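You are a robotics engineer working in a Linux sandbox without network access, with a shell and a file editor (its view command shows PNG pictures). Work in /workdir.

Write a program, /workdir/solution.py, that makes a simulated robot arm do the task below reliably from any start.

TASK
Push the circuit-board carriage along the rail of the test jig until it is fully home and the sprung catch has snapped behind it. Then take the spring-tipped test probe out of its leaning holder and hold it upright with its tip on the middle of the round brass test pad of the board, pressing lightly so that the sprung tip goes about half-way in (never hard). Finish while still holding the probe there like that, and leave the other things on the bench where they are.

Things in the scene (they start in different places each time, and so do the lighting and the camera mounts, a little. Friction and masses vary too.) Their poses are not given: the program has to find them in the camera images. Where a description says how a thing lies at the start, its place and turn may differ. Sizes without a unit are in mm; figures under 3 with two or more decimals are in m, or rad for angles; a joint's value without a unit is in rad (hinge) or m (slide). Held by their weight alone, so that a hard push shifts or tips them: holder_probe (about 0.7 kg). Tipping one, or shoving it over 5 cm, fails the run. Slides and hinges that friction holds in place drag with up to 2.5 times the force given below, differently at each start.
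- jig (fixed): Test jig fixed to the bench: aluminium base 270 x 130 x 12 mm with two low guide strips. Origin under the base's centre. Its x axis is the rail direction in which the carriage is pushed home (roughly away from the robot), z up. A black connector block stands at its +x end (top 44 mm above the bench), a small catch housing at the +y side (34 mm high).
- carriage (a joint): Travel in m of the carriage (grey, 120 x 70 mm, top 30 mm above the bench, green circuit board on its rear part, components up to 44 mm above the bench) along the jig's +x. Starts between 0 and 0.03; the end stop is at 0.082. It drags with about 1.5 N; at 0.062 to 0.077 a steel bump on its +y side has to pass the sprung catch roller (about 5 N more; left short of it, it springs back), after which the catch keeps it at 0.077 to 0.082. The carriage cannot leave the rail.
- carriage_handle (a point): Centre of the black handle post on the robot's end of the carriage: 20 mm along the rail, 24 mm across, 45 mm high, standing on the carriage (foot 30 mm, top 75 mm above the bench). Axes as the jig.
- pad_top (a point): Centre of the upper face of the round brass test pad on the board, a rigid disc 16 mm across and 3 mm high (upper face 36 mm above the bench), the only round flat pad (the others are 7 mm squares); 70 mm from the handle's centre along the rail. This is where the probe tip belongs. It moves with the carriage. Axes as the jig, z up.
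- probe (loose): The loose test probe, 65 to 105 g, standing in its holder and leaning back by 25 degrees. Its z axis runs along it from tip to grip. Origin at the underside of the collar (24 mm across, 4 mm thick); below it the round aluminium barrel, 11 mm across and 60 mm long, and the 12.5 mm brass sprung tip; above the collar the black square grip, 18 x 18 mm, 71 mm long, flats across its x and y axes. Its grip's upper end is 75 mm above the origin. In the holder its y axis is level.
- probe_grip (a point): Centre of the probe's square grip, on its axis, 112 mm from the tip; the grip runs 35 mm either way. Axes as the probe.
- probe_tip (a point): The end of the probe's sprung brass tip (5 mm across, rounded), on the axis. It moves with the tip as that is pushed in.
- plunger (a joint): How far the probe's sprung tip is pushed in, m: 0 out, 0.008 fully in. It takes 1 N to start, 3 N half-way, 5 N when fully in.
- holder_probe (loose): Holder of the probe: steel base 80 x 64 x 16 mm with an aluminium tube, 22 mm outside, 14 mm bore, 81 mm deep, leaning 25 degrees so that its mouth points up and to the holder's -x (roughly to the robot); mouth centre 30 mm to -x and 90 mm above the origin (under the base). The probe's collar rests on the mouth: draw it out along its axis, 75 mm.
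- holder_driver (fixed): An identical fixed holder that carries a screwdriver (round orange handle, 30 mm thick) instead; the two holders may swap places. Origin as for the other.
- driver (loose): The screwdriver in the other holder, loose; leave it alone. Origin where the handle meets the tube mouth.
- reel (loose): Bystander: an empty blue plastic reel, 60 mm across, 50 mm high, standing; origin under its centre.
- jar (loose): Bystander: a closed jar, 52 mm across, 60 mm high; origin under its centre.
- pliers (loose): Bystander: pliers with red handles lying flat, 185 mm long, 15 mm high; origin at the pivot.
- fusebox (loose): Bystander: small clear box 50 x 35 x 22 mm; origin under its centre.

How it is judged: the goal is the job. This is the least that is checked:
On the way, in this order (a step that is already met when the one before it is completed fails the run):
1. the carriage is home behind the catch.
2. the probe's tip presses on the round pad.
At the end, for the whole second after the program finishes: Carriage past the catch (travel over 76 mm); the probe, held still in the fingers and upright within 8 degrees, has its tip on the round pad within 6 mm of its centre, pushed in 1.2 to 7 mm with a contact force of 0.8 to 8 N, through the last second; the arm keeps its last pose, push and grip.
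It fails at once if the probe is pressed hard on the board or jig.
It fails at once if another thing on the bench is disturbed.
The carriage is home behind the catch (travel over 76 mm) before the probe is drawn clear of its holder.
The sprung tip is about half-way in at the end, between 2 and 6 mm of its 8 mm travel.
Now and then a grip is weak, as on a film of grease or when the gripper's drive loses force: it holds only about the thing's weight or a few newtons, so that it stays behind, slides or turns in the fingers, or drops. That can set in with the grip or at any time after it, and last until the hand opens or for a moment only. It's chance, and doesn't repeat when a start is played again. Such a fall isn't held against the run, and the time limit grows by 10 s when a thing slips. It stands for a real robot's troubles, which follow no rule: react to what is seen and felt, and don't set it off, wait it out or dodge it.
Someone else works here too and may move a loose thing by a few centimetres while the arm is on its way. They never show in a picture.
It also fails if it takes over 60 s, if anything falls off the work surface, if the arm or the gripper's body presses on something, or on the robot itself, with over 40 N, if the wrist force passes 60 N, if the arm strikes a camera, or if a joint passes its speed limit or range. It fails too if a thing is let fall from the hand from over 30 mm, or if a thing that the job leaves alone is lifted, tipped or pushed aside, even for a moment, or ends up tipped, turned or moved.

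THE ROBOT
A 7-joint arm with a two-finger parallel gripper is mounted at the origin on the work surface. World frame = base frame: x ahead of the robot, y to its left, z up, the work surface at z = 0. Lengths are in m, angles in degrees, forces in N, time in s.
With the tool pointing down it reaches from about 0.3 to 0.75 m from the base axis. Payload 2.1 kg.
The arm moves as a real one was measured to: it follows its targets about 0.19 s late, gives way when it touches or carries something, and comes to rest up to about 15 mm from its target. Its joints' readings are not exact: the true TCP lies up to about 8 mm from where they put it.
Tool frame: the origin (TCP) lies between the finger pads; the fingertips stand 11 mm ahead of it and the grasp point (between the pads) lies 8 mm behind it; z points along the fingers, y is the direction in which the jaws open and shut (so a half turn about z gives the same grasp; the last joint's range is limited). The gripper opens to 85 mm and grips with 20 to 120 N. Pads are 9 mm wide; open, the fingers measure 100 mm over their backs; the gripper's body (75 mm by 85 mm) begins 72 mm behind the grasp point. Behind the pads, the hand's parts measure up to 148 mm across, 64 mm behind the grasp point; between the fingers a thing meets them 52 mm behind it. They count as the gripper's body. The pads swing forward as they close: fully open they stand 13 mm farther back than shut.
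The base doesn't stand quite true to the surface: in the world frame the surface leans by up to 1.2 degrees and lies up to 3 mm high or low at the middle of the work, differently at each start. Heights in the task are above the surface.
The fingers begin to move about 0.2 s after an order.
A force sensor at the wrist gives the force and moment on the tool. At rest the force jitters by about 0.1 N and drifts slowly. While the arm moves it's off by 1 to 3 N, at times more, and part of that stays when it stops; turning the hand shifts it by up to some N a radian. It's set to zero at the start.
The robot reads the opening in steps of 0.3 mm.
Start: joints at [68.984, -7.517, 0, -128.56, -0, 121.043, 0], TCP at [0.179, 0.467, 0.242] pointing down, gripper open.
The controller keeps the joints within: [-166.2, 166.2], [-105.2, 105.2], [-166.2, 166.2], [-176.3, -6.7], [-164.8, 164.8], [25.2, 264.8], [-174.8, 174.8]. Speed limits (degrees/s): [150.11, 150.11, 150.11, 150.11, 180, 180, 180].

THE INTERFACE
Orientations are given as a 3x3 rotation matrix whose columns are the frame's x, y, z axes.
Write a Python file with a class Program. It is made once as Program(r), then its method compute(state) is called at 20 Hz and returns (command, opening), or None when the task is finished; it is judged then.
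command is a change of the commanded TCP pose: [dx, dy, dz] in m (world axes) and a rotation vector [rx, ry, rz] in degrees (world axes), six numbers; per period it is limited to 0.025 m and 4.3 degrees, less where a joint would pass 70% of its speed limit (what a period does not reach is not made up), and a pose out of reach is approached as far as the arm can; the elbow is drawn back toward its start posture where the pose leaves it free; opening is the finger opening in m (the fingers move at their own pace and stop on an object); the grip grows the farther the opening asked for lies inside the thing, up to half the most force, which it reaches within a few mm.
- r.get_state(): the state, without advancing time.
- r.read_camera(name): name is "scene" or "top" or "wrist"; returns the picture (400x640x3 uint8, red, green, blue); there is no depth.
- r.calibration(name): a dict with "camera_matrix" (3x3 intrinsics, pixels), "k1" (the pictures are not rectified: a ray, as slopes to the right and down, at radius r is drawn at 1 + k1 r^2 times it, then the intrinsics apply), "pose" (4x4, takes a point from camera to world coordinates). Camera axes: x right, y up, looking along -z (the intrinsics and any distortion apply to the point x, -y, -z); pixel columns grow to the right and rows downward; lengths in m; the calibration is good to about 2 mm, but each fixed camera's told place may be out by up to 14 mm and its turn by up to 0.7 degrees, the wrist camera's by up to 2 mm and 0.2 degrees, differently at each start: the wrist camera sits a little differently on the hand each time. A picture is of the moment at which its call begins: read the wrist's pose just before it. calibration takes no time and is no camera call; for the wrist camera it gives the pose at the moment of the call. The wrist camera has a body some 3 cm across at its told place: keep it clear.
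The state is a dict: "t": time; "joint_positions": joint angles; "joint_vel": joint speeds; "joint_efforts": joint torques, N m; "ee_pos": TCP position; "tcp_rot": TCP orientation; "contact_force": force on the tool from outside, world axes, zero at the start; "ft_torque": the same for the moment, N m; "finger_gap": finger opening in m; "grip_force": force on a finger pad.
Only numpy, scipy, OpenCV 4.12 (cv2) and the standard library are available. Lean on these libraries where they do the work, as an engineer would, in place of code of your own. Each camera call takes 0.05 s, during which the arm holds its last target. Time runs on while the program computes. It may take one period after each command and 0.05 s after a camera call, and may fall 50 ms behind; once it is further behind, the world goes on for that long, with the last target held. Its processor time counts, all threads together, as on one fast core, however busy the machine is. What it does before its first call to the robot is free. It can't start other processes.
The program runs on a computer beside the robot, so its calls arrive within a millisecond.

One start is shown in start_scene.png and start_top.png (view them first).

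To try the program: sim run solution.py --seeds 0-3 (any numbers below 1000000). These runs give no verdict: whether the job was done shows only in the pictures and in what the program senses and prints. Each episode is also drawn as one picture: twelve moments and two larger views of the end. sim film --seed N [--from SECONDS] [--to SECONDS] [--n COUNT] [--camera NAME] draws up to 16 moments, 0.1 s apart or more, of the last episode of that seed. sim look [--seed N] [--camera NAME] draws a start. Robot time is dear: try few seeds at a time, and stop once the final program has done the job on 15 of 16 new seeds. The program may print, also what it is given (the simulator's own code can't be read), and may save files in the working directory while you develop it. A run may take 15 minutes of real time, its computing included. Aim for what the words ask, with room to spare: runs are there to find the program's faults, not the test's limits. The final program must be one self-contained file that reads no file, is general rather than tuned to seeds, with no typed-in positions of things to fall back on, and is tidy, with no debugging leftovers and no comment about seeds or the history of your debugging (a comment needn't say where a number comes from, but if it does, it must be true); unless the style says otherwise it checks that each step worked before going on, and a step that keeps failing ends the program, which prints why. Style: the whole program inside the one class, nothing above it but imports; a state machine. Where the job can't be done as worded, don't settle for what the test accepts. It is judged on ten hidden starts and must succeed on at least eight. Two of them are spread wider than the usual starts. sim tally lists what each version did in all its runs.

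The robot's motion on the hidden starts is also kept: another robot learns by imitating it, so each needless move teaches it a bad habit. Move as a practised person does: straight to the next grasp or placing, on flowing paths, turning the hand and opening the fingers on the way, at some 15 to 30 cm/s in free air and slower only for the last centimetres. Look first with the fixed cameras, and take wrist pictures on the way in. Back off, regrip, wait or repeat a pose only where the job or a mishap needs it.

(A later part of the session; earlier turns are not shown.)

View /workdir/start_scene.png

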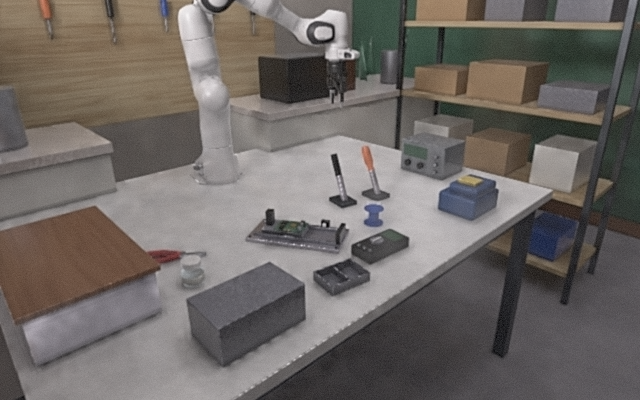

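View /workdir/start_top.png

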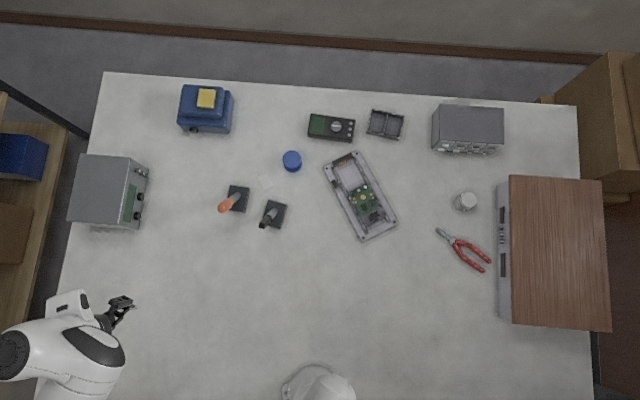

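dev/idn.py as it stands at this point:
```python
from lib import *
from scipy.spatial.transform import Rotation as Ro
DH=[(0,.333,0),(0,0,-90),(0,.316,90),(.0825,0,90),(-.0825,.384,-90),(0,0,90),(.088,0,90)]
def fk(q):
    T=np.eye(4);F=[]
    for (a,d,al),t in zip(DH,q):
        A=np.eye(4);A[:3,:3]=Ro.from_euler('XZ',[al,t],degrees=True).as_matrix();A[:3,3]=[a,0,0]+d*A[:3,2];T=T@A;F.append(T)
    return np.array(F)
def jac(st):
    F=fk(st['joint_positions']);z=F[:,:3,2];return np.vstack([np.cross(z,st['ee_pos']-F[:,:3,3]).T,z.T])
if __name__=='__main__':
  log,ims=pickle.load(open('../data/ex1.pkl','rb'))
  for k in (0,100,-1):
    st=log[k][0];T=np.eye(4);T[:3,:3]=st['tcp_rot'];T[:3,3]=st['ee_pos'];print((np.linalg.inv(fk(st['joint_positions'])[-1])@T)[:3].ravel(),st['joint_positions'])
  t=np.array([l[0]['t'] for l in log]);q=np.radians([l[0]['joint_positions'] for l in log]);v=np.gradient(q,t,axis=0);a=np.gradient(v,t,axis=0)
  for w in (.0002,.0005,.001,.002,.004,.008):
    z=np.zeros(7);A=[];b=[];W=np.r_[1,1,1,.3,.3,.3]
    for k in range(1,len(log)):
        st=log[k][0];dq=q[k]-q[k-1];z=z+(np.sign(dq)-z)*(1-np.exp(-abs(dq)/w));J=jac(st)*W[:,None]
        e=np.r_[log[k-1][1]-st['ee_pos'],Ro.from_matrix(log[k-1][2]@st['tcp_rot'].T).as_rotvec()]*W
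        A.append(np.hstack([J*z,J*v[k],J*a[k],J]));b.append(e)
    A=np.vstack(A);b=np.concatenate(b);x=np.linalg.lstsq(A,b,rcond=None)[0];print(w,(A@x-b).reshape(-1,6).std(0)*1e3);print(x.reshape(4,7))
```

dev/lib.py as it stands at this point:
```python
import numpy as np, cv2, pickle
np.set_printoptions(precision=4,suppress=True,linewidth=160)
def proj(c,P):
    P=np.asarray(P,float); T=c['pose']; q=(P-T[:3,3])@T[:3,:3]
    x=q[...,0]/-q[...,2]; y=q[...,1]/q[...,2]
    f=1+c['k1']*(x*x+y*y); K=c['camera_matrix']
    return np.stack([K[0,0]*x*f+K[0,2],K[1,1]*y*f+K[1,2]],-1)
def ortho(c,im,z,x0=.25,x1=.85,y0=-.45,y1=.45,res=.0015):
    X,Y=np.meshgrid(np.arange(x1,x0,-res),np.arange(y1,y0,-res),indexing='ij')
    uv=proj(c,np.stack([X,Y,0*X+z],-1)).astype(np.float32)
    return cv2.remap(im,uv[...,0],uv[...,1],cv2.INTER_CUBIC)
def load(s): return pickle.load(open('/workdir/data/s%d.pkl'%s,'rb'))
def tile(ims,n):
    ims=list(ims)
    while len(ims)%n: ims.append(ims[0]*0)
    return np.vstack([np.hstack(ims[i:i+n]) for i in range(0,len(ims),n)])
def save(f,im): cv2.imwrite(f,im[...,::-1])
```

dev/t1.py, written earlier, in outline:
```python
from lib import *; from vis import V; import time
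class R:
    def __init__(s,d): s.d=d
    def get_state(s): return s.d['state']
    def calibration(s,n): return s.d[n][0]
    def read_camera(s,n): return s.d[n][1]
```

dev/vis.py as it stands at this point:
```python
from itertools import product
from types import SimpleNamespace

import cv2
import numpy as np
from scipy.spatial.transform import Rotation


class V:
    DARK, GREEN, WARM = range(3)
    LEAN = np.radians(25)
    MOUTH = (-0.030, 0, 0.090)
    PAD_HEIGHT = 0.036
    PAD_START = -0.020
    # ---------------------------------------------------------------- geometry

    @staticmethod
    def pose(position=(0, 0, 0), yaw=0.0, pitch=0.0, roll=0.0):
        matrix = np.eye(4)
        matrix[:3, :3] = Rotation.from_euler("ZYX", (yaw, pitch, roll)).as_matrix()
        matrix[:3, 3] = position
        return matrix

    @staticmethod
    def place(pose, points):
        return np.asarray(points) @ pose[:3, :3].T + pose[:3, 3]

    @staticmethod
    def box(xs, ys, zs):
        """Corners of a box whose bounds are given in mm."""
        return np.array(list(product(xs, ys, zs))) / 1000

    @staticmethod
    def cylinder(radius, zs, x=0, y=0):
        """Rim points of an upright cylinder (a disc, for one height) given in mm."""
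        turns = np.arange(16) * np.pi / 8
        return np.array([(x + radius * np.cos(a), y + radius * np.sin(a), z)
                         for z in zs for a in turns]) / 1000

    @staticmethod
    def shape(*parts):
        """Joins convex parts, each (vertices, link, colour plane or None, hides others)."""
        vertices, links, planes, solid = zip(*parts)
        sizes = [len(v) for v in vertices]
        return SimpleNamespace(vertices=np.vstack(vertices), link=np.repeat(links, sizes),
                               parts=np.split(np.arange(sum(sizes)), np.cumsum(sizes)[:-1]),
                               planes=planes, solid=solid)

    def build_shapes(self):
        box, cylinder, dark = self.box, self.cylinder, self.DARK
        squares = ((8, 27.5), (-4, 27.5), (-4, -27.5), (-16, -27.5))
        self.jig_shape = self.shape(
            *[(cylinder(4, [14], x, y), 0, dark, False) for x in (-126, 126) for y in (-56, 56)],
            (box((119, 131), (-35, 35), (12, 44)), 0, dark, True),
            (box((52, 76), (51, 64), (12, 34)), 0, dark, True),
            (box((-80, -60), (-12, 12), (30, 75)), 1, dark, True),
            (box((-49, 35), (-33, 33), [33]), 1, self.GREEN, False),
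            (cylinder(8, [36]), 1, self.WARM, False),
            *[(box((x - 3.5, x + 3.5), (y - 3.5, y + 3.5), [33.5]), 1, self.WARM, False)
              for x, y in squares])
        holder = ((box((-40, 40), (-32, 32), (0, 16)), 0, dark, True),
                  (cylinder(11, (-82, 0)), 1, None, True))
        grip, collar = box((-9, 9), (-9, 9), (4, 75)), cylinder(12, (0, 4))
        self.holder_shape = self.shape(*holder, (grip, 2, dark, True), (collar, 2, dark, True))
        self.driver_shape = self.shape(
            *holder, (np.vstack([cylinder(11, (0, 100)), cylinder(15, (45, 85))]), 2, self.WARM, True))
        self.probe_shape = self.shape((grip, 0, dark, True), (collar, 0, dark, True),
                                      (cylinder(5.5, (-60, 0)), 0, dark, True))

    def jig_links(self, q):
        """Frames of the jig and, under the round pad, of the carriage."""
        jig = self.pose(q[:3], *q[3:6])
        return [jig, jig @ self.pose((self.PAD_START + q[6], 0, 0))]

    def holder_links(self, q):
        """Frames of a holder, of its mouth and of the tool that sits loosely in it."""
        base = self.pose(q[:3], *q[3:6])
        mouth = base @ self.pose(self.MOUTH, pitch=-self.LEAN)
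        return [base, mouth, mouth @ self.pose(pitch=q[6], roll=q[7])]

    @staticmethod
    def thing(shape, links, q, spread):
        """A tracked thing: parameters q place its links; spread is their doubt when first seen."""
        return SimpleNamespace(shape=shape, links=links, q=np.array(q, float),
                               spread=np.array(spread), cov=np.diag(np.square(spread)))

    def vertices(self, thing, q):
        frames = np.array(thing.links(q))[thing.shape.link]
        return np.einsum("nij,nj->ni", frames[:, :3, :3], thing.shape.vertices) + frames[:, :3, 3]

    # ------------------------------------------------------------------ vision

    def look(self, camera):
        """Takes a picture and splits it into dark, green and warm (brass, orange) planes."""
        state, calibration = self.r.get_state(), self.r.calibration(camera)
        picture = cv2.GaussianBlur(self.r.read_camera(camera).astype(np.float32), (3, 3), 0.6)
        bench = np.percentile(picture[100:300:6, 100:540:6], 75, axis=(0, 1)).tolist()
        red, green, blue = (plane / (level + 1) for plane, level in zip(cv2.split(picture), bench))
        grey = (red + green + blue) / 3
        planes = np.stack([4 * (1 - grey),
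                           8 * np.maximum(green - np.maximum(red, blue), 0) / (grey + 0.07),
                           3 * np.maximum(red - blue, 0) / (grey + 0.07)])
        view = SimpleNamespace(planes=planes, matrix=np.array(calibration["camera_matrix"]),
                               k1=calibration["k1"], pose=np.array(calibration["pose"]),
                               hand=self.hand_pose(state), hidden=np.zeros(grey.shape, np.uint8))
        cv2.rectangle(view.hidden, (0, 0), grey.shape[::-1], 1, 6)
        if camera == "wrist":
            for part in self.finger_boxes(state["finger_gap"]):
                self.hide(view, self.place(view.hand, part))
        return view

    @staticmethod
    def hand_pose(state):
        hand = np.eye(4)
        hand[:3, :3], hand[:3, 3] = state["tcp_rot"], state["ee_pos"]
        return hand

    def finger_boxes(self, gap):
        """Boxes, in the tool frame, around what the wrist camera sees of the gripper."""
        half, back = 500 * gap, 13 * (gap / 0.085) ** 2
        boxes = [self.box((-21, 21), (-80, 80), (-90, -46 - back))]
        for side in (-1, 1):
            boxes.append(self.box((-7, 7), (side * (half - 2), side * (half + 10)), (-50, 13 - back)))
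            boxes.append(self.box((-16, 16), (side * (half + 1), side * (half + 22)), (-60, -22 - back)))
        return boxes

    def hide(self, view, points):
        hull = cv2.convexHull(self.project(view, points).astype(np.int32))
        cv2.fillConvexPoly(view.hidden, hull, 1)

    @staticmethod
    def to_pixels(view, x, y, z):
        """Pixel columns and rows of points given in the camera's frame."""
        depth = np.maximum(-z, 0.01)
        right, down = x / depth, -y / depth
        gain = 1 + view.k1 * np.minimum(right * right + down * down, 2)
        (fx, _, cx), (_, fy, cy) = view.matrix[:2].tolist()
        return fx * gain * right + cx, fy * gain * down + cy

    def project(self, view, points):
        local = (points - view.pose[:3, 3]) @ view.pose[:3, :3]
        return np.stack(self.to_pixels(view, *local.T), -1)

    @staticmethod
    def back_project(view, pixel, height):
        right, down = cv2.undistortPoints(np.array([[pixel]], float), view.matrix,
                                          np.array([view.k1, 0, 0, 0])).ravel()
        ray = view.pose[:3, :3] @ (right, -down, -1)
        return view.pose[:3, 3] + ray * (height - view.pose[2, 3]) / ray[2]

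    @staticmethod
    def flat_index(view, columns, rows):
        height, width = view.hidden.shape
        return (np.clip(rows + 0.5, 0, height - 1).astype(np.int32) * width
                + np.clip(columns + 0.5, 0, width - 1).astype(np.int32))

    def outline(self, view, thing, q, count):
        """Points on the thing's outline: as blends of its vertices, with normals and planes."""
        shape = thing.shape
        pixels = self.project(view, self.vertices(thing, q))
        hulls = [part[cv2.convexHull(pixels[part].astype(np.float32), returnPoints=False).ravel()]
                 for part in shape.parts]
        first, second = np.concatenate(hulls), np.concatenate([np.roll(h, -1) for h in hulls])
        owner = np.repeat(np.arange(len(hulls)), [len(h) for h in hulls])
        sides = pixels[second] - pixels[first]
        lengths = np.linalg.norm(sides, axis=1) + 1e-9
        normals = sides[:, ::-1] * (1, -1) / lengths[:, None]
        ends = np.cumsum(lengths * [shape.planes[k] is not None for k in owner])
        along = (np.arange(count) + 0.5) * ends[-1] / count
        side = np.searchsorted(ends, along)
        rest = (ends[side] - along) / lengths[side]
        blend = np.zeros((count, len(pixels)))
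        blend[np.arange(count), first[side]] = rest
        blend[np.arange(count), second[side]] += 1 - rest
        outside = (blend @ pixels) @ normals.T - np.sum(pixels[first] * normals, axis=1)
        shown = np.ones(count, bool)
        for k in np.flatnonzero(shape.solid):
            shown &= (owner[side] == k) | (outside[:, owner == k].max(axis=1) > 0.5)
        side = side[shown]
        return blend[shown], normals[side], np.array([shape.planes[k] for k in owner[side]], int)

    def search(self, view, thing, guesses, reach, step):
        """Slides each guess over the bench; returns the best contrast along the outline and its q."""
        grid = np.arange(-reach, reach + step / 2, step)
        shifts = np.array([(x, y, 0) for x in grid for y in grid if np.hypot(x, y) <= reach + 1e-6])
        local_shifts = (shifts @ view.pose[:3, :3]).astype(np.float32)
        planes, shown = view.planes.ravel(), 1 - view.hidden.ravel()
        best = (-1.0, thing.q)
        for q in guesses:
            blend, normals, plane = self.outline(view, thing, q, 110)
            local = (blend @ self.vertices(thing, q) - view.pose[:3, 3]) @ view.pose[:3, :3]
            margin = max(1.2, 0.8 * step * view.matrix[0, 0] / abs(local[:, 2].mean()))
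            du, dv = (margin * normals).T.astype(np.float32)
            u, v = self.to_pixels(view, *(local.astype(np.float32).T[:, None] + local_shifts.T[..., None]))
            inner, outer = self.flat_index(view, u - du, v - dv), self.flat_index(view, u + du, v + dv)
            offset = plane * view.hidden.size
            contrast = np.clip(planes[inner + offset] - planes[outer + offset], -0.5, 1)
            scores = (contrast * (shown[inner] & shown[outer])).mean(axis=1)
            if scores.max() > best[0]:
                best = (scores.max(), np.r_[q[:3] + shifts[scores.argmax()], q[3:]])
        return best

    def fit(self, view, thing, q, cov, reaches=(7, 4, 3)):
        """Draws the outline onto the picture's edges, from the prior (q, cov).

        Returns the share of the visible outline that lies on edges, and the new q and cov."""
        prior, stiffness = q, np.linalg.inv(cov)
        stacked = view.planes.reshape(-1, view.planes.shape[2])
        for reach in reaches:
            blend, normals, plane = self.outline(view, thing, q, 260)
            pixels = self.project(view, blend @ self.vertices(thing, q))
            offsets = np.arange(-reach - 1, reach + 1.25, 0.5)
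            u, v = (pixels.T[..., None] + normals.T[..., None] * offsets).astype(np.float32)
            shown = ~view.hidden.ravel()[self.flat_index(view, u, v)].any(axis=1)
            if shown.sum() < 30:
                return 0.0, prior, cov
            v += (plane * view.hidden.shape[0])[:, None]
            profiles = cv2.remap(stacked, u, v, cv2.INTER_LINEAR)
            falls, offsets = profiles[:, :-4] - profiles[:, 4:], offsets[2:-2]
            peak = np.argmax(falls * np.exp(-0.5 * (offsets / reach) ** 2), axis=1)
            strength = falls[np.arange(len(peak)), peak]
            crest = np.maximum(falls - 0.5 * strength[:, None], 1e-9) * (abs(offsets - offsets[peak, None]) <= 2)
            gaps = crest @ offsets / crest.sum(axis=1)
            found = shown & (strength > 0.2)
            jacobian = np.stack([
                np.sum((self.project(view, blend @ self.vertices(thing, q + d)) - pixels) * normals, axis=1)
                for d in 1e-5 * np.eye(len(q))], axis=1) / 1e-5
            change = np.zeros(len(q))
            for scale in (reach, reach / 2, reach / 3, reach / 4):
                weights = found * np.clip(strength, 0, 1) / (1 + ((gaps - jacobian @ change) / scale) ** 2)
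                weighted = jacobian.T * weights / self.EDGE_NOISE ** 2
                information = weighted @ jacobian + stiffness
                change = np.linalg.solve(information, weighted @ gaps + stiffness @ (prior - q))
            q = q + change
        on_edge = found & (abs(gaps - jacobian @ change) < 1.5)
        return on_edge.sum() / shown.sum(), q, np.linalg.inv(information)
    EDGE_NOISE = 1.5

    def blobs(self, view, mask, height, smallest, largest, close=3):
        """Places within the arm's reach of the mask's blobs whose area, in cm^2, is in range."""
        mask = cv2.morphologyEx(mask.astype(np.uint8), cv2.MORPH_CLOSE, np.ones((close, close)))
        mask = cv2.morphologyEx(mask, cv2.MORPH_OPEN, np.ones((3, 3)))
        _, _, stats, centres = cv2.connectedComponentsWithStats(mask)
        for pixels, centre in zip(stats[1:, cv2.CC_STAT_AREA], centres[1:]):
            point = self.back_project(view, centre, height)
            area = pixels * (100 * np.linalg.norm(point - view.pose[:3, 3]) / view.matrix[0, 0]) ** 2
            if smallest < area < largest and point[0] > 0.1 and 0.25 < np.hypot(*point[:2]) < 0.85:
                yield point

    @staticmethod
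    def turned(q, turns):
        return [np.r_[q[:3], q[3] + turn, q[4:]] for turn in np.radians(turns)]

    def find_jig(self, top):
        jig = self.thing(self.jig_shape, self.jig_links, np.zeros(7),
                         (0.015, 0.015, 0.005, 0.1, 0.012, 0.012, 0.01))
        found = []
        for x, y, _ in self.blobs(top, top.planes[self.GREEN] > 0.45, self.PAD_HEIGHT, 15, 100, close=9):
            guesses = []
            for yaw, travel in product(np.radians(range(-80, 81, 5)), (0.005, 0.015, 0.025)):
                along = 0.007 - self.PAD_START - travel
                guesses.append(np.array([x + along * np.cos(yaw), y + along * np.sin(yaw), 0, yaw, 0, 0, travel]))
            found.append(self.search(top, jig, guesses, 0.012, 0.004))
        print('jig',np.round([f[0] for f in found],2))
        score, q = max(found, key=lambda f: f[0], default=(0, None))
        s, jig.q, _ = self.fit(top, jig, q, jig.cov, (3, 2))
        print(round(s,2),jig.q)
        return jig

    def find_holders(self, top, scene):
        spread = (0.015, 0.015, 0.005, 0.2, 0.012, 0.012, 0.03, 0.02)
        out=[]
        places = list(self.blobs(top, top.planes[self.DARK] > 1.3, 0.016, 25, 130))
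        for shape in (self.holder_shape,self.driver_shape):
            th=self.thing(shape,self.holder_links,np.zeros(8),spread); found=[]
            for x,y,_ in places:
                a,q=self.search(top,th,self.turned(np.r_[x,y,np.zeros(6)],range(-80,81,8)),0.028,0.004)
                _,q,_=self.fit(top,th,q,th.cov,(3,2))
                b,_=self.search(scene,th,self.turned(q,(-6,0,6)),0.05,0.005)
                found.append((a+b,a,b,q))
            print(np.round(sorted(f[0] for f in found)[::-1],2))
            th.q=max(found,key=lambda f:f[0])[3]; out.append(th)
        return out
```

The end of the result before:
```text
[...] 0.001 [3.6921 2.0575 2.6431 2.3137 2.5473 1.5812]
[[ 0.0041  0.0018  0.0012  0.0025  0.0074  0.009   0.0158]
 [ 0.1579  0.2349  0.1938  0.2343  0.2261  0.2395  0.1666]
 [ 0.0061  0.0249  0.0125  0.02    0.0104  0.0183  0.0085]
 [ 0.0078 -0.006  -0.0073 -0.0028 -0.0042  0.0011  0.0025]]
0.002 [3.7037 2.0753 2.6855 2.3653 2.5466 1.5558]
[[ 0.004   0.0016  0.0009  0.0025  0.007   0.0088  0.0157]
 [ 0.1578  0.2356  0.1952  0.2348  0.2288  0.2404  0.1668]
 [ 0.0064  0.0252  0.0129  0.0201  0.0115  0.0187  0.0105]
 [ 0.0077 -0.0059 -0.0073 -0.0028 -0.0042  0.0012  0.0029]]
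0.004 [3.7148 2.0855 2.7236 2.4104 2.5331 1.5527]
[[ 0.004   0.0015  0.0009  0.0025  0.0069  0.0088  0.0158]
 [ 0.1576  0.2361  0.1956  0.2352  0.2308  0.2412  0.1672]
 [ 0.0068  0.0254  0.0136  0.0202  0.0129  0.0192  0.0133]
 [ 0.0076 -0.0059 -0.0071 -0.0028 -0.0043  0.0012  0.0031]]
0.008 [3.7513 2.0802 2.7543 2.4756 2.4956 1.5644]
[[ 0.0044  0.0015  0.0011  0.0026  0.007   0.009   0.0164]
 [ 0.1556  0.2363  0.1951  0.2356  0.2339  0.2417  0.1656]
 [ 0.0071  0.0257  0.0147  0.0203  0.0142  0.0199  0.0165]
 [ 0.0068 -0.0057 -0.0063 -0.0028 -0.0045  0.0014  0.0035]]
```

```bash
cd /workdir/dev; cat > idn2.py <<'E'
from idn import *
from scipy.optimize import least_squares
log,ims=pickle.load(open('../data/ex1.pkl','rb'))
t=np.array([l[0]['t'] for l in log]);q=np.radians([l[0]['joint_positions'] for l in log]);v=np.radians([l[0]['joint_vel'] for l in log]);a=np.gradient(v,t,axis=0)
def ik(q,p,R):
    for _ in range(5):
        F=fk(np.degrees(q));x=F[-1,:3,3]+.2874*F[-1,:3,2];z=F[:,:3,2];J=np.vstack([np.cross(z,x-F[:,:3,3]).T,z.T])
        q=q+np.linalg.pinv(J)@np.r_[p-x,Ro.from_matrix(R@F[-1,:3,:3].T).as_rotvec()]
    return q
qc=np.array([ik(q[min(k+5,len(q)-1)],l[1],l[2]) for k,l in enumerate(log)])
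def sim(x,j):
    b,m,d,o=x;h=.005;y=q[0,j];w=0;out=[]
    for k in range(len(t)-1):
        out.append(y);n=round((t[k+1]-t[k])/h)
        for i in range(n):
            u=qc[max(k-1,0),j]+(qc[k,j]-qc[max(k-1,0),j])*min(1,(i+1)/10)
            f=m*w/h+u+o-y; w=np.sign(f)*max(abs(f)-d,0)/(m/h+b); y+=w*h
    return np.array(out+[y])-q[:,j]
for j in range(7):
    r=least_squares(sim,[.18,.01,.005,0],args=(j,),loss='soft_l1',f_scale=.002,x_scale=[.01,.001,.001,.001]);print(j+1,r.x,r.fun.std().round(4))
E
python3 idn2.py
```

```text
1 [ 0.1907  0.0187  0.0037 -0.0013] 0.0042
2 [0.289  0.0298 0.0054 0.0038] 0.0081
3 [ 0.18    0.0023 -0.0007 -0.0017] 0.0042
4 [ 0.2743  0.0243  0.0079 -0.0003] 0.0076
5 [ 0.1322  0.0139  0.0215 -0.0051] 0.0036
6 [0.196  0.0163 0.0213 0.0024] 0.007
7 [0.1647 0.0082 0.0236 0.0052] 0.0069
/workdir/dev/idn2.py:17: RuntimeWarning: overflow encountered in scalar divide
  f=m*w/h+u+o-y; w=np.sign(f)*max(abs(f)-d,0)/(m/h+b); y+=w*h
```

```bash
cd /workdir/dev; python3 - <<'E'
s=open('vis.py').read()
geo=s[s.index('    # ---------------------------------------------------------------- geometry'):s.index('    EDGE_NOISE = 1.5')]
geo=geo.replace('''        boxes = [self.box((-21, 21), (-80, 80), (-90, -46 - back))]
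        for side in (-1, 1):
            boxes.append(self.box((-7, 7), (side * (half - 2), side * (half + 10)), (-50, 13 - back)))
            boxes.append(self.box((-16, 16), (side * (half + 1), side * (half + 22)), (-60, -22 - back)))
        return boxes
''','''        finger = (self.box((-5, 5), (half - 2, half + 9), (-50, 12 - back)),
                  self.box((-10, 10), (half, half + 17), (-60, -18 - back)),
                  np.vstack([self.box((-18, 18), (half - 3, half + 28), [-42 - back]),
                             self.box((-18, 18), (half / 2 - 3, 76), [-72])]))
        return [part * (1, side, 1) for part in finger for side in (-1, 1)]
''').replace("cylinder(11, (0, 100)), cylinder(15, (45, 85))","cylinder(11, (0, 92)), cylinder(15, (45, 75))")
head='''from itertools import product
from types import SimpleNamespace

import cv2
import numpy as np
from scipy.interpolate import BSpline
from scipy.spatial.distance import cdist
from scipy.spatial.transform import Rotation


class Program:
    """Pushes the carriage home, then holds the test probe on the board's round pad.

    A state machine: each state is a generator that yields once per control period, having set
    self.target and self.opening, and returns the next state (None ends the program). Things are
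    located by fitting the outlines of their known shapes to the pictures. A "station" is a hand
    pose as (x, y, z, yaw, pitch, roll), with the angles zero for a hand that points down.
    """

    PERIOD = 0.05
    TRIES = 4

    # The things (m, rad, N).
    LEAN = np.radians(25)
    MOUTH = (-0.030, 0, 0.090)
    TIP = (0, 0, -0.0725)
    PAD = (0, 0, 0.036)
    PAD_START = -0.020      # the pad's x on the jig at zero travel
    HANDLE_BACK = -0.080    # the pushed face of the handle, from the pad
    HOME = 0.082
    PRELOAD, SPRING_RATE, HALF_IN = 1.0, 500.0, 0.004

    # The arm: Denavit-Hartenberg rows (a, d, alpha), and each joint's friction as a lost angle.
    ARM = ((0, 0.333, 0), (0, 0, -90), (0, 0.316, 90), (0.0825, 0, 90),
           (-0.0825, 0.384, -90), (0, 0, 90), (0.088, 0, 90))
    TOOL_LENGTH = 0.2874
    FRICTION = np.array([0.004, 0.005, 0.003, 0.005, 0.012, 0.012, 0.016])
    WRIST_SPAN = (0.225, 0.705)     # usable distance from shoulder to wrist
    DOWN = np.diag([1.0, -1, -1, 1])
    GRASP_POINT = (0, 0, -0.008)
    FREE_SPEED, ACCELERATION, TURN_SPEED = 0.27, 0.7, 0.9
    WIDE, OPEN, SHUT = 0.085, 0.046, 0.0

    # The pictures.
    DARK, GREEN, WARM = range(3)
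    EDGE_NOISE = 1.5

    def __init__(self, r):
        cv2.setNumThreads(1)
        self.build_shapes()
        self.r = r
        self.sense(r.get_state())
        self.commanded = self.hand.copy()
        self.target = self.station(self.hand)
        self.past_targets = [np.r_[self.now, self.target]]
        self.bias, self.slack = np.zeros(6), np.zeros(7)
        self.opening = self.WIDE
        self.last_look = -np.inf
        self.held = None
        self.entries = {}
        self.running = self.survey()

    def compute(self, state):
        self.sense(state)
        while True:
            try:
                next(self.running)
                return self.servo(), self.opening
            except StopIteration as finished:
                following = finished.value
            if following is None:
                return None
            name = following.__name__
            self.entries[name] = self.entries.get(name, 0) + 1
            if self.entries[name] > self.TRIES:
                return self.report(f"giving up: step '{name}' has been tried {self.TRIES} times")
            self.running = following()

    def sense(self, state):
        self.state, self.now = state, state["t"]
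        self.hand, self.force = self.hand_pose(state), np.array(state["contact_force"])

    def report(self, text, following=None):
        print(f"{self.now:5.1f} s: {text}")
        return following

    # ------------------------------------------------------------------ states

    def survey(self):
        """Finds the jig and the two holders with the fixed cameras."""
        self.first_top, scene = self.look("top"), self.look("scene")
        self.jig = self.find_jig(self.first_top)
        self.holder, self.driver = self.find_holders(self.first_top, scene)
        yield
        if self.jig is None or self.holder is None:
            return self.report("the jig or the probe's holder is not in the pictures", self.survey)
        self.jig_from_top = self.jig.q.copy()
        return self.push_home

    def push_home(self):
        """Sweeps down behind the handle and pushes it, fingers shut, until the end stop is felt."""
        def route(style):
            turn, tilt = style
            jig, travel = self.jig_links(self.jig.q)[0], self.jig.q[6]
            steps = ((travel - 0.065, 0.085, 0.22), (travel - 0.03, 0, 0.12), (travel, 0, 0.07),
                     (max(0.055, travel), 0, 0.09), (self.HOME - 0.004, 0, 0.035), (self.HOME + 0.008, 0, 0.02))
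            return [(jig @ self.pose((self.PUSH_START + along, 0, self.PUSH_HEIGHT + up), turn, -tilt) @ self.DOWN, speed)
                    for along, up, speed in steps]

        def pushed():
            jig = self.jig_links(self.jig.q)[0]
            return (self.hand[:3, 3] - jig[:3, 3]) @ jig[:3, 0] - self.PUSH_START, -self.force @ jig[:3, 0]

        obstacles = self.obstacles(self.holder, self.driver)
        styles = product(np.radians((0, 20, -20, 40, -40)), np.radians((15, 5)))
        style = min(styles, key=lambda s: self.awkwardness([p for p, _ in route(s)], obstacles, 0.04))
        for time_left in self.follow(lambda: route(style), obstacles, 0.05):
            self.opening = self.WIDE if time_left > 3.4 else self.SHUT
            travel, resistance = pushed()
            if self.hand[2, 3] > 0.11:
                if self.glance_due(self.jig.q[:3]):
                    self.track_jig(self.look("wrist"))
            elif not self.jig.sightings:
                return self.report("giving up: the wrist camera does not see the jig")
            elif travel > self.HOME - 0.004 and resistance > 8:
                self.jig.q[6], self.jig.cov[6, 6] = self.HOME, 0.003 ** 2
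                self.exit = [self.hand[:3, 3] + self.hand[:3, :3] @ (-0.015, 0, -0.07)]
                return self.report(f"carriage at its end stop, travel {1000 * travel:.0f} mm", self.grasp)
            if np.linalg.norm(self.force) > 28 or time_left < -1.5:
                break
        yield from self.back_off(0.12)
        self.jig.sightings = 0
        return self.report("the carriage did not reach its end stop", self.push_home)

    PUSH_START = -0.1065
    PUSH_HEIGHT = 0.064

    def grasp(self):
        """Comes in along the probe, following it with the wrist camera, and grips it."""
        def probe():
            return self.holder_links(self.holder.q)[2]

        def route(in_hand):
            return [(probe() @ self.pose((0, 0, back)) @ np.linalg.inv(in_hand), speed)
                    for back, speed in ((0.13, 0.22), (0.085, 0.15), (0.03, 0.10), (0, 0.04))]

        def cost(style):
            in_hand = self.grip_on(*style)
            poses = [p for p, _ in route(in_hand)] + [self.over_pad(in_hand, self.pad_yaw(in_hand), 0)]
            height, twist, slant = style
            return (self.awkwardness(poses, self.obstacles(self.driver), 0.015)
                    + 0.1 * height + 0.004 * abs(twist) + 0.01 * abs(slant))

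        styles = product((0.030, 0.042, 0.054), np.radians((0, 90, -90)), np.radians((0, 8, 16, 24, -8)))
        self.style = min(styles, key=cost) if "style" not in vars(self) else self.style
        in_hand = self.grip_on(*self.style)
        started = self.now
        for time_left in self.follow(lambda: route(in_hand), self.obstacles(self.holder, self.driver), 0.03):
            if self.now > started + 0.25:
                self.opening = self.OPEN
            miss = self.place(np.linalg.inv(probe()), (self.hand @ in_hand)[:3, 3])
            if self.glance_due(self.holder.q[:3]):
                before = probe()[:3, 3]
                self.track(self.look("wrist"), self.holder, 0.06, (-16, -8, 0, 8, 16))
                if np.linalg.norm(miss) < 0.09 and np.linalg.norm(probe()[:3, 3] - before) > 0.008:
                    yield from self.back_off(0.13 - miss[2], probe()[:3, 2])
                    return self.report("the holder has been moved", self.grasp)
            if np.linalg.norm(miss) < 0.09 and (self.holder.misses > 2 or np.linalg.norm(self.force) > 10):
                yield from self.back_off(0.15 - miss[2], probe()[:3, 2])
                return self.report("the probe is not where it was expected", self.grasp)
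            if time_left < 0 and np.linalg.norm(miss) < 0.002 or time_left < -1:
                break
        self.opening = self.SHUT
        yield
        if not self.carriage_stayed():
            self.opening = self.OPEN
            yield from self.back_off(0.13, probe()[:3, 2])
            return self.report("the carriage has sprung back", self.push_home)
        if not (yield from self.grip_closes()):
            self.opening = self.OPEN
            yield from self.back_off(0.13, probe()[:3, 2])
            return self.report("the fingers did not close on the grip", self.grasp)
        self.take(in_hand)
        return self.carry

    def carry(self):
        """Draws the probe out along its axis and brings it upright over the pad."""
        axis = self.holder_links(self.holder.q)[1][:3, 2]
        self.exit = [self.target[:3] + out * axis for out in (0.02, 0.07, 0.11)]
        yaw = self.pad_yaw(self.in_hand())

        def route():
            return [(self.over_pad(self.in_hand(), yaw, height), speed)
                    for height, speed in ((0.085, 0.2), (0.04, 0.1), (0.02, 0.05), (0.009, 0.015))]

        for time_left in self.follow(route, self.obstacles(self.driver), 0.03, exit_speed=0.1, end_speed=0.012):
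            if self.state["finger_gap"] < 0.008:
                return self.report("lost")
            if self.glance_due():
                view = self.look("wrist")
                self.track_held(view)
                if time_left < 2.2:
                    self.track_jig(view)
            if time_left <= 0:
                return self.press

    def press(self):
        """Lowers the tip onto the pad and on, until spring force and travel say it is half in."""
        yaw, samples, settled, deadline = self.target[3], [], 0, self.now + 8
        while self.now < deadline:
            pad = self.place(self.jig_links(self.jig.q)[1], self.PAD)
            tip = self.place(self.hand @ self.in_hand(), self.TIP)
            samples.append((tip[2], self.force[2]))
            depth, push = self.plunger_depth(np.array(samples), pad[2])
            goal = self.station(self.over_pad(self.in_hand(), yaw, tip[2] + depth - self.HALF_IN - pad[2]))
            self.target = self.target + np.clip(goal - self.target, -self.CREEP, self.CREEP)
            self.dbg = (depth, push, tip - pad)
            settled = settled + 1 if abs(depth - self.HALF_IN) < 0.0005 else 0
            if settled > 5:
                return self.report(f"done {depth} {push} {tip-pad}")
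            if self.glance_due():
                view = self.look("wrist")
                self.track_held(view)
                self.track_jig(view)
            yield
        return self.report("timeout")

    CREEP = np.array([0.001, 0.001, 0.0006, 0.005, 0.005, 0.005])
    exit = ()

    # ---------------------------------------------------------- parts of states

    def back_off(self, distance, direction=None):
        goal = self.hand.copy()
        goal[:3, 3] += distance * (-self.hand[:3, 2] if direction is None else direction)
        self.target = self.station(self.hand)
        for time_left in self.follow(lambda: [(goal, 0.15)]):
            if time_left < -0.1:
                return
            yield

    def grip_closes(self):
        deadline = self.now + 1.2
        while self.now < deadline:
            gap = self.state["finger_gap"]
            yield
            if gap < 0.03 and abs(self.state["finger_gap"] - gap) < 0.0005:
                break
        return 0.015 < self.state["finger_gap"] < 0.022

    def carriage_stayed(self):
        return True

    def plunger_depth(self, samples, expected):
        """Fits the spring's law to (tip height, force) samples; returns travel and force now."""
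        heights, forces = samples.T
        surfaces = np.arange(heights.min() - 0.01, heights.max(), 0.0001)
        depths = surfaces[:, None] - heights
        spring = np.clip(depths / 0.0003, 0, 1) * self.PRELOAD + np.maximum(depths, 0) * self.SPRING_RATE
        zero = (forces - spring).mean(axis=1, keepdims=True)
        cost = np.square((forces - spring - zero) / 0.5).sum(axis=1) + np.square((surfaces - expected) / 0.002)
        best = cost.argmin()
        return depths[best, -1], forces[-4:].mean() - zero[best, 0]

    # ------------------------------------------------------------ hand and probe

    def grip_on(self, height, twist, slant):
        """The probe's pose in the hand for a grasp at a height on it, the fingers slanted to it."""
        return (self.pose(self.GRASP_POINT) @ self.DOWN @ self.pose(pitch=-slant)
                @ self.pose((0, 0, -height), twist))

    def take(self, in_hand):
        """Starts to track the probe in the hand: q shifts and turns it about the grasp point."""
        pivot = self.pose(self.GRASP_POINT)
        rest = np.linalg.inv(pivot) @ in_hand
        self.held = self.thing(self.probe_shape, lambda q: [pivot @ self.pose(q[:3], *q[3:]) @ rest],
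                               np.zeros(6), (0.0015, 0.0015, 0.002, 0.005, 0.02, 0.008))

    def in_hand(self):
        return self.held.links(self.held.q)[0]

    def over_pad(self, in_hand, yaw, height):
        """The hand pose, at a yaw, that holds the probe upright with its tip above the pad."""
        x, y, z = self.DOWN[:3, :3] @ in_hand[:3, 2]
        hand = self.pose(yaw=yaw, pitch=-np.arcsin(x), roll=np.arctan2(y, z)) @ self.DOWN
        pad = self.place(self.jig_links(self.jig.q)[1], self.PAD)
        hand[:3, 3] = pad + (0, 0, height) - self.place(hand @ in_hand, self.TIP)
        return hand

    def pad_yaw(self, in_hand):
        return np.arctan2(self.jig.q[1], self.jig.q[0])

    # ------------------------------------------------------------------ motion

    def station(self, hand):
        yaw, pitch, roll = Rotation.from_matrix((hand @ self.DOWN)[:3, :3]).as_euler("ZYX")
        bearing = np.arctan2(hand[1, 3], hand[0, 3])
        return np.r_[hand[:3, 3], bearing + (yaw - bearing + np.pi) % (2 * np.pi) - np.pi, pitch, roll]

    def hands(self, stations):
        """Hand poses of an array of stations."""
        poses = np.tile(np.eye(4), (len(stations), 1, 1))
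        poses[:, :3, :3] = Rotation.from_euler("ZYX", stations[:, 3:6]).as_matrix()
        poses[:, :3, 3] = stations[:, :3]
        return poses @ self.DOWN

    def obstacles(self, *holders):
        """Centres of 16 mm balls along the holders' tubes and what stands in them."""
        line = np.outer(np.arange(-0.06, 0.081, 0.02), (0, 0, 1))
        return np.vstack([self.place(self.holder_links(h.q)[1], line if h is self.driver else line[:-1])
                          for h in holders])

    HAND_BALLS = np.array([(0, 0, -110, 52), (0, 0, -160, 52), (0, 0, -220, 58), (-84, 9, -162, 28),
                           (0, 26, 0, 11), (0, -26, 0, 11), (0, 28, -28, 16), (0, -28, -28, 16),
                           (0, 36, -55, 22), (0, -36, -55, 22), (0, 50, -78, 24), (0, -50, -78, 24)]) / 1000

    def clearances(self, hands, obstacles):
        """For each hand pose, the gap between the obstacles and the hand with what it holds."""
        balls = self.HAND_BALLS
        if self.held is not None:
            barrel = self.place(self.in_hand(), np.outer((0, 0.3, 0.6, 0.9), self.TIP))
            balls = np.vstack([balls, np.c_[barrel, np.full(4, 0.01)]])
        centres = np.einsum("nij,bj->nbi", hands[:, :3, :3], balls[:, :3]) + hands[:, None, :3, 3]
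        gaps = cdist(centres.reshape(-1, 3), obstacles).min(axis=1).reshape(len(hands), -1)
        return (gaps - balls[:, 3]).min(axis=1) - 0.016

    def awkwardness(self, hands, obstacles, margin):
        """By how much the poses fall short of the margin to the obstacles or strain the reach."""
        hands = np.array(hands)
        axes = hands[:, :3, 2]
        flanges = hands[:, :3, 3] - self.TOOL_LENGTH * axes - (0, 0, self.ARM[0][1])
        spans = np.hypot(np.sum(flanges * axes, axis=1),
                         np.linalg.norm(np.cross(flanges, axes), axis=1) - self.ARM[6][0])
        return (max(0, margin - self.clearances(hands, obstacles).min())
                + max(0, self.WRIST_SPAN[0] - spans.min()) + max(0, spans.max() - self.WRIST_SPAN[1]))

    def follow(self, route, obstacles=None, margin=0.0, exit_speed=0.2, end_speed=0.0):
        """Moves the target along a spline; gives the time left each period, on past the end.

        The spline leaves by self.exit, arches over the obstacles and ends along route(), a list
        of (hand pose, speed) that is read again each period so that new sightings bend it."""
        head = [np.r_[point, self.target[3:], exit_speed] for point in (self.target[:3], *self.exit)]
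        self.exit = ()

        def knots(lift):
            tail = [np.r_[self.station(hand), speed] for hand, speed in route()]
            middle = [np.r_[head[-1][:3] + share * (tail[0] - head[-1])[:3] + (0, 0, lift),
                            head[-1][3:6] + turn * (tail[0] - head[-1])[3:6], self.FREE_SPEED]
                      for share, turn in ((0.2, 0.2), (0.8, 0.9))]
            return np.array(head + middle + tail)

        points = knots(0)
        count = len(points)
        spline = BSpline(np.r_[0, 0, np.linspace(0, 1, count - 1), 1, 1], np.eye(count), 2)
        if obstacles is not None:
            crossing = spline(np.linspace(len(head) - 1, len(head) + 1, 25) / (count - 2))

            def shortfall(lift):
                arched = points.copy()
                arched[len(head):len(head) + 2, 2] += lift
                return max(0, margin - self.clearances(self.hands(crossing @ arched), obstacles).min()) + 0.05 * lift
            lift = min(np.arange(0, 0.2, 0.02), key=shortfall)
        else:
            lift = 0
        points = knots(lift)
        shares = np.linspace(0, 1, 200)
        times = self.timetable(spline(shares) @ points, end_speed)
        clock, before = 0.0, self.now - self.PERIOD
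        while True:
            pending = knots(lift) - points
            size = np.linalg.norm(pending[-1, :3])
            points += pending * min(0.3, 0.006 / (size + 1e-9))
            near = np.linalg.norm(points[-1, :3] - self.target[:3]) < 0.13
            clock += min(self.now - before, 2 * self.PERIOD) / (1 + near * (size / 0.008) ** 2)
            before = self.now
            self.target = (spline(np.interp(clock, times, shares)) @ points)[:6]
            yield times[-1] - clock

    def timetable(self, path, end_speed):
        """Times for a dense path, within its speeds and the limits on turning and acceleration."""
        steps = np.diff(path[:, :6], axis=0) * np.repeat((1, 0.02), 3)
        lengths = np.linalg.norm(steps, axis=1) + 1e-9
        bends = np.linalg.norm(np.gradient(steps / lengths[:, None], axis=0), axis=1) / lengths
        turns = np.linalg.norm(np.diff(path[:, 3:6], axis=0), axis=1) / lengths
        speeds = np.r_[0, np.min([path[1:, 6], np.sqrt(1.5 * self.ACCELERATION / (bends + 1e-9)),
                                  self.TURN_SPEED / (turns + 1e-9)], axis=0)[:-1], end_speed]
        gains = 2 * self.ACCELERATION * lengths
        for k, gain in enumerate(gains):
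            speeds[k + 1] = min(speeds[k + 1], np.sqrt(speeds[k] ** 2 + gain))
        for k, gain in reversed(list(enumerate(gains))):
            speeds[k] = min(speeds[k], np.sqrt(speeds[k + 1] ** 2 + gain))
        return np.r_[0, np.cumsum(2 * lengths / (speeds[:-1] + speeds[1:] + 1e-6))]

    def jacobian(self):
        frame, columns = np.eye(4), []
        for (a, d, alpha), angle in zip(self.ARM, np.radians(self.state["joint_positions"])):
            frame = frame @ self.pose((a, 0, 0), roll=np.radians(alpha)) @ self.pose((0, 0, d), angle)
            columns.append(np.r_[np.cross(frame[:3, 2], self.hand[:3, 3] - frame[:3, 3]), frame[:3, 2]])
        return np.transpose(columns)

    @staticmethod
    def twist(start, end):
        """Shift and rotation vector, in world axes, from one pose to another."""
        return np.r_[end[:3, 3] - start[:3, 3],
                     Rotation.from_matrix(end[:3, :3] @ start[:3, :3].T).as_rotvec()]

    def servo(self):
        """The command toward the target, offset against joint friction and the error measured."""
        self.past_targets = self.past_targets[-12:] + [np.r_[self.now, self.target]]
        times, *columns = np.transpose(self.past_targets)
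        moments = self.now - np.linspace(0.18, 0.26, 9)[:, None] + (-0.07, 0, 0.07)
        due = np.transpose([np.interp(moments, times, column).mean(axis=1) for column in columns])
        nearest = due[np.linalg.norm(due[:, :3] - self.hand[:3, 3], axis=1).argmin()]
        expected, previous, target = self.hands(np.array([nearest, self.past_targets[-2][1:], self.target]))
        speed = np.linalg.norm(due[0, :3] - due[-1, :3]) / 0.08
        error = self.twist(self.hand, expected) / (1 + (speed / 0.15) ** 2)
        limit = np.repeat((0.025, 0.08), 3)
        self.bias = np.clip(self.bias + 2.2 * min(times[-1] - times[-2], 0.1) * error, -limit, limit)

        jacobian = self.jacobian()
        moves = np.linalg.pinv(jacobian) @ self.twist(previous, target)
        self.slack += (np.sign(moves) - self.slack) * (1 - np.exp(-abs(moves) / 0.003))
        offset = self.bias + 0.3 * error + jacobian @ (self.FRICTION * self.slack)

        step = self.twist(self.commanded, self.shifted(target, offset))
        step /= max(1, np.linalg.norm(step[:3]) / 0.021, np.degrees(np.linalg.norm(step[3:])) / 4)
        self.commanded = self.shifted(self.commanded, step)
        return np.r_[step[:3], np.degrees(step[3:])]

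    @staticmethod
    def shifted(pose, twist):
        moved = pose.copy()
        moved[:3, :3] = Rotation.from_rotvec(twist[3:]).as_matrix() @ pose[:3, :3]
        moved[:3, 3] += twist[:3]
        return moved

'''
tail='''
    @staticmethod
    def turned(q, turns):
        return [np.r_[q[:3], q[3] + turn, q[4:]] for turn in np.radians(turns)]

    # ---------------------------------------------------- finding and tracking

    def spots(self, view, plane, size, height, count):
        """The strongest patches of about a size in a colour plane, as places within reach."""
        sigma = 0.3 * size * view.matrix[0, 0] / view.pose[2, 3]
        response = cv2.GaussianBlur(plane, (0, 0), sigma) - cv2.GaussianBlur(plane, (0, 0), 1.6 * sigma)
        rows, columns = np.nonzero((response == cv2.dilate(response, np.ones((11, 11)))) & (response > 0.03))
        order = np.argsort(-response[rows, columns])
        places = [self.back_project(view, pixel, height) for pixel in zip(columns[order], rows[order])]
        return [p for p in places if p[0] > 0.2 and 0.25 < np.hypot(*p[:2]) < 0.85][:count]

    def find_jig(self, top):
        jig = self.thing(self.jig_shape, self.jig_links, np.zeros(7),
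                         (0.015, 0.015, 0.005, 0.1, 0.012, 0.012, 0.01))
        found = []
        for x, y, _ in self.spots(top, top.planes[self.GREEN], 0.075, self.PAD[2], 3):
            guesses = []
            for yaw, travel in product(np.radians(range(-80, 81, 5)), (0.006, 0.022)):
                along = 0.007 - self.PAD_START - travel
                guesses.append(np.array([x + along * np.cos(yaw), y + along * np.sin(yaw), 0, yaw, 0, 0, travel]))
            _, q = self.search(top, jig, guesses, 0.012, 0.004)
            found.append(self.fit(top, jig, q, jig.cov, (3, 2, 2)))
        share, jig.q, _ = max(found, key=lambda f: f[0], default=(0, None, None))
        self.dbg = [round(f[0], 2) for f in found]
        return jig if share > 0.38 else None

    def find_holders(self, top, scene):
        """The probe's holder and the screwdriver's, told apart by the colour of what they carry."""
        spread = (0.015, 0.015, 0.005, 0.2, 0.012, 0.012, 0.03, 0.02)
        holder, driver = (self.thing(shape, self.holder_links, np.zeros(8), spread)
                          for shape in (self.holder_shape, self.driver_shape))
        places = self.spots(top, top.planes[self.DARK], 0.075, 0.016, 10)
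        rough = [self.search(top, holder, self.turned(np.r_[x, y, np.zeros(6)], range(-80, 81, 10)), 0.024, 0.004)
                 for x, y, _ in places]
        candidates = [q for _, q in sorted(rough, key=lambda f: -f[0])[:4]]

        def rated(thing, q):
            score, q = self.search(top, thing, self.turned(q, (-8, -4, 0, 4, 8)), 0.008, 0.004)
            _, q, _ = self.fit(top, thing, q, thing.cov, (3, 2))
            return score + self.search(scene, thing, [q], 0.06, 0.005)[0], q

        for thing in (driver, holder):
            score, thing.q = max((rated(thing, q) for q in candidates), key=lambda f: f[0], default=(0, None))
            self.dbg.append(round(score, 2))
            if score < 1.1:
                return None, None
            candidates = [q for q in candidates if np.linalg.norm(q[:2] - thing.q[:2]) > 0.05]
        return holder, driver

    def glance_due(self, point=None):
        """Whether it is time for a wrist picture, and the point, if one is given, is in view."""
        if self.now - self.last_look < 0.19:
            return False
        if point is None:
            return True
        x, y, z = self.place(np.linalg.inv(self.r.calibration("wrist")["pose"]), point)
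        return abs(x) < -0.62 * z and abs(y) < -0.4 * z

    def track(self, view, thing, reach, turns):
        """Updates a thing from a wrist picture, searching around it if it is new or has moved."""
        share = 0
        if thing.sightings:
            thing.cov[:3, :3] += 0.0006 ** 2 * np.eye(3)
            thing.cov[3:6, 3:6] += 0.002 ** 2 * np.eye(3)
            share, q, cov = self.fit(view, thing, thing.q, thing.cov)
        if share < 0.6 and reach:
            score, q = self.search(view, thing, self.turned(thing.q, turns), reach, 0.004)
            share, q, cov = self.fit(view, thing, q, np.diag(thing.spread ** 2))
            share *= score > (0.28 if thing is self.jig else 0.5)
        if share < 0.6:
            thing.misses += 1
            return False
        thing.q, thing.cov, thing.sightings, thing.misses = q, cov, thing.sightings + 1, 0
        return True

    def track_jig(self, view):
        """Tracks the jig; its first sighting also tells how far the top camera's places are off."""
        before = self.jig.q[:3].copy()
        self.track(view, self.jig, 0 if self.jig.sightings > 1 else 0.044, (-4, 0, 4))
        if not self.holder.sightings:
            for thing in (self.holder, self.driver):
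                thing.q[:3] += self.jig.q[:3] - before

    def track_held(self, view):
        """Updates the probe's pose in the hand, then masks it out of the picture."""
        own = SimpleNamespace(**{**vars(view), "pose": np.linalg.inv(view.hand) @ view.pose})
        held = self.held
        share, q, cov = self.fit(own, held, held.q, held.cov + np.diag(held.spread / 10) ** 2)
        if share > 0.5:
            held.q, held.cov = q, cov
        for part in held.shape.parts:
            self.hide(own, self.vertices(held, held.q)[part])
'''
geo=geo.replace("cov=np.diag(np.square(spread)))","cov=np.diag(np.square(spread)), sightings=0, misses=0)").replace("        return view\n","        self.sense(self.r.get_state())\n        self.last_look = self.now\n        return view\n",1)
head=head.replace('''time_left < -1.5:
                break
''','''time_left < -1.5:
                break
            yield
''').replace('''or time_left < -1:
                break
''','''or time_left < -1:
                break
            yield
''').replace('''                return self.press
''','''                return self.press
            yield
''')
open('../solution.py','w').write(head+geo+tail)
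E
cat > wrap.txt <<'E'

import pickle, time
Base=Program
class Rec:
    def __init__(s,r): s.r=r; s.ims=[]
    def get_state(s): return s.r.get_state()
    def calibration(s,n): return s.r.calibration(n)
    def read_camera(s,n):
        st=s.r.get_state();c=s.r.calibration(n);im=s.r.read_camera(n);s.ims.append(dict(n=n,st=st,c=c,im=im,fits=[]));return im
class Program(Base):
    def __init__(s,r):
        s.log=[];s.dbg=None;super().__init__(Rec(r))
    def fit(s,view,th,q,cov,*a,**k):
        o=super().fit(view,th,q,cov,*a,**k)
        name=[k for k,v in vars(s).items() if v is th.shape][0]
        s.r.ims[-1]['fits'].append((name,o[0],o[1].copy(),[s.project(view,s.vertices(th,o[1]))[p] for p in th.shape.parts] if s.r.ims[-1]['n']=='wrist' else [],th.links(o[1])))
        return o
    def hook(s,o): return o
    def compute(s,st):
        t=time.process_time()
        try: o=s.hook(super().compute(st))
        except Exception:
            import traceback;print(traceback.format_exc());o=None
        s.log.append(dict(st=st,now=s.now,target=s.target.copy(),cmd=s.commanded.copy(),bias=s.bias.copy(),state=s.running.__name__,dbg=s.dbg,cpu=time.process_time()-t))
        if o is None:
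            fn='/workdir/data/run_%d.pkl'%int(s.r.ims[0]['im'].astype(int).sum());pickle.dump((s.log,s.r.ims),open(fn,'wb'));print(fn)
        return o
E
cat > go.sh <<'E'
#!/bin/bash
cd /workdir; cat solution.py dev/wrap.txt $2 > dev/logged.py; sim run dev/logged.py --seeds $1 > /tmp/o.txt
python3 - <<'P'
import re,os
t=open('/tmp/o.txt').read()
for b in re.split(r'(?m)^(?=seed \d+:)',t):
    m=re.match(r'seed (\d+):.*?(/workdir/data/run_\d+.pkl)',b,re.S)
    if m: os.rename(m[2],'/workdir/data/r%s.pkl'%m[1])
P
grep -v -e 'data/run_' -e 'printed:' /tmp/o.txt | sed 's/(forces smoothed.*limit)//'
E
chmod +x go.sh
cat > t2.py <<'E'
import sys,time;sys.path.insert(0,'..')
from lib import *; from t1 import R; from solution import Program
for s in range(24):
    p=Program(R(load(s)));t=time.time();next(p.running);print(s,np.array(p.dbg),p.jig.q[[0,1,3,6]],p.holder.q[[0,1,3]],p.driver.q[[0,1,3]],round(time.time()-t,2))
E
python3 t2.py
```

```text
0 [0.21 0.67 0.24 1.71 1.91] [ 0.6487 -0.1382 -0.3721  0.016 ] [ 0.6454  0.1245 -0.3069] [ 0.6873  0.2265 -0.1513] 0.31
1 [0.21 0.76 0.17 1.67 1.85] [ 0.5037 -0.1071 -0.1618  0.0105] [0.467  0.2299 0.2915] [ 0.4083  0.0661 -0.5707] 0.3
2 [0.23 0.77 0.2  1.78 1.96] [ 0.546  -0.2324 -0.6402  0.0155] [ 0.5878  0.2357 -0.5724] [0.424  0.1938 0.0998] 0.3
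3 [0.21 0.72 0.18 1.76 1.87] [ 0.542  -0.2644  0.0626 -0.0009] [0.4122 0.2251 0.3154] [ 0.4924  0.3761 -0.0292] 0.3
4 [0.25 0.75 0.22 1.71 1.93] [ 0.5537 -0.0389 -0.1068  0.0173] [0.4468 0.1589 0.5103] [ 0.4839  0.3668 -0.0437] 0.3
5 [0.73 0.21 0.13 1.73 1.94] [ 0.6147 -0.1887 -0.1241  0.0033] [ 0.5069  0.1481 -0.5254] [ 0.6311  0.2919 -0.2794] 0.3
6 [0.68 0.18 0.23 1.65 1.8 ] [ 0.5594 -0.1797 -0.0736  0.0284] [0.4729 0.3457 0.2395] [0.3926 0.2072 0.0806] 0.3
7 [0.2  0.73 0.21 1.71 1.99] [ 0.5632 -0.1477 -0.3493  0.0056] [0.459  0.3012 0.3354] [ 0.4222  0.0998 -0.2905] 0.3
8 [0.21 0.74 0.15 1.61 1.84] [ 0.564  -0.0641  0.3553  0.0255] [ 0.4953  0.0872 -0.4291] [ 0.589   0.2691 -0.5449] 0.29
9 [0.76 0.2  0.08 1.74 1.93] [ 0.616  -0.1296  0.2809  0.0221] [ 0.5301  0.2331 -0.3326] [ 0.428   0.0983 -0.2156] 0.3
10 [0.18 0.64 0.21 1.52 1.86] [ 0.6494 -0.1519 -0.2081  0.0154] [ 0.4777  0.178  -0.1009] [ 0.6147  0.2147 -0.2959] 0.3
11 [0.21 0.69 0.17 1.76 1.94] [ 0.5787 -0.2407 -0.8002 -0.0012] [ 0.5626  0.0896 -0.136 ] [0.6028 0.2959 0.3696] 0.29
12 [0.21 0.75 0.11 1.59 1.75] [0.5504 0.0047 0.1235 0.009 ] [0.6039 0.3381 0.3614] [0.4302 0.2832 0.3308] 0.29
13 [0.71 0.18 0.09 1.63 1.82] [ 0.62   -0.0949 -0.5675  0.0012] [0.5722 0.2257 0.5621] [ 0.6062  0.3381 -0.5079] 0.29
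14 [0.2  0.79 0.18 1.74 1.98] [ 0.6727 -0.1564 -0.1371  0.0149] [0.6026 0.3749 0.4061] [0.4453 0.0717 0.1496] 0.3
15 [0.65 0.2  0.14 1.72 1.95] [ 0.487  -0.1094 -0.6516  0.0159] [0.4114 0.2723 0.0014] [0.5413 0.2443 0.1936] 0.29
16 [0.21 0.77 0.1  1.74 1.93] [ 0.604  -0.2579 -0.5223  0.0147] [ 0.5332  0.2367 -0.2295] [ 0.3984  0.2199 -0.1668] 0.29
17 [0.19 0.54 0.14 1.67 1.9 ] [ 0.654  -0.2018 -0.0701 -0.0025] [0.4429 0.2661 0.2928] [ 0.4407  0.1324 -0.1992] 0.29
18 [0.68 0.2  0.12 1.77 1.81] [ 0.6013 -0.1387  0.0716  0.0278] [ 0.5926  0.2259 -0.3611] [0.5785 0.1198 0.0517] 0.29
19 [0.22 0.69 0.18 1.71 1.88] [ 0.6531 -0.1485 -0.1949  0.0037] [ 0.5917  0.231  -0.5962] [ 0.4515  0.0703 -0.0985] 0.29
20 [0.22 0.52 0.18 1.75 1.94] [ 0.5571 -0.2574 -0.5373 -0.0033] [ 0.5072  0.1814 -0.2025] [ 0.4031  0.1123 -0.3731] 0.29
21 [0.72 0.2  0.16 1.73 1.84] [ 0.6747 -0.18    0.0517  0.017 ] [0.625  0.1005 0.2908] [ 0.6572  0.2689 -0.0238] 0.28
22 [0.24 0.67 0.19 1.62 1.83] [ 0.5832 -0.1572  0.1146  0.0072] [ 0.495   0.3498 -0.0394] [0.485  0.1864 0.1897] 0.29
23 [0.21 0.72 0.16 1.75 1.96] [ 0.5646 -0.2034 -0.3003  0.0164] [0.6351 0.1775 0.1299] [ 0.4761  0.0796 -0.3701] 0.29
```

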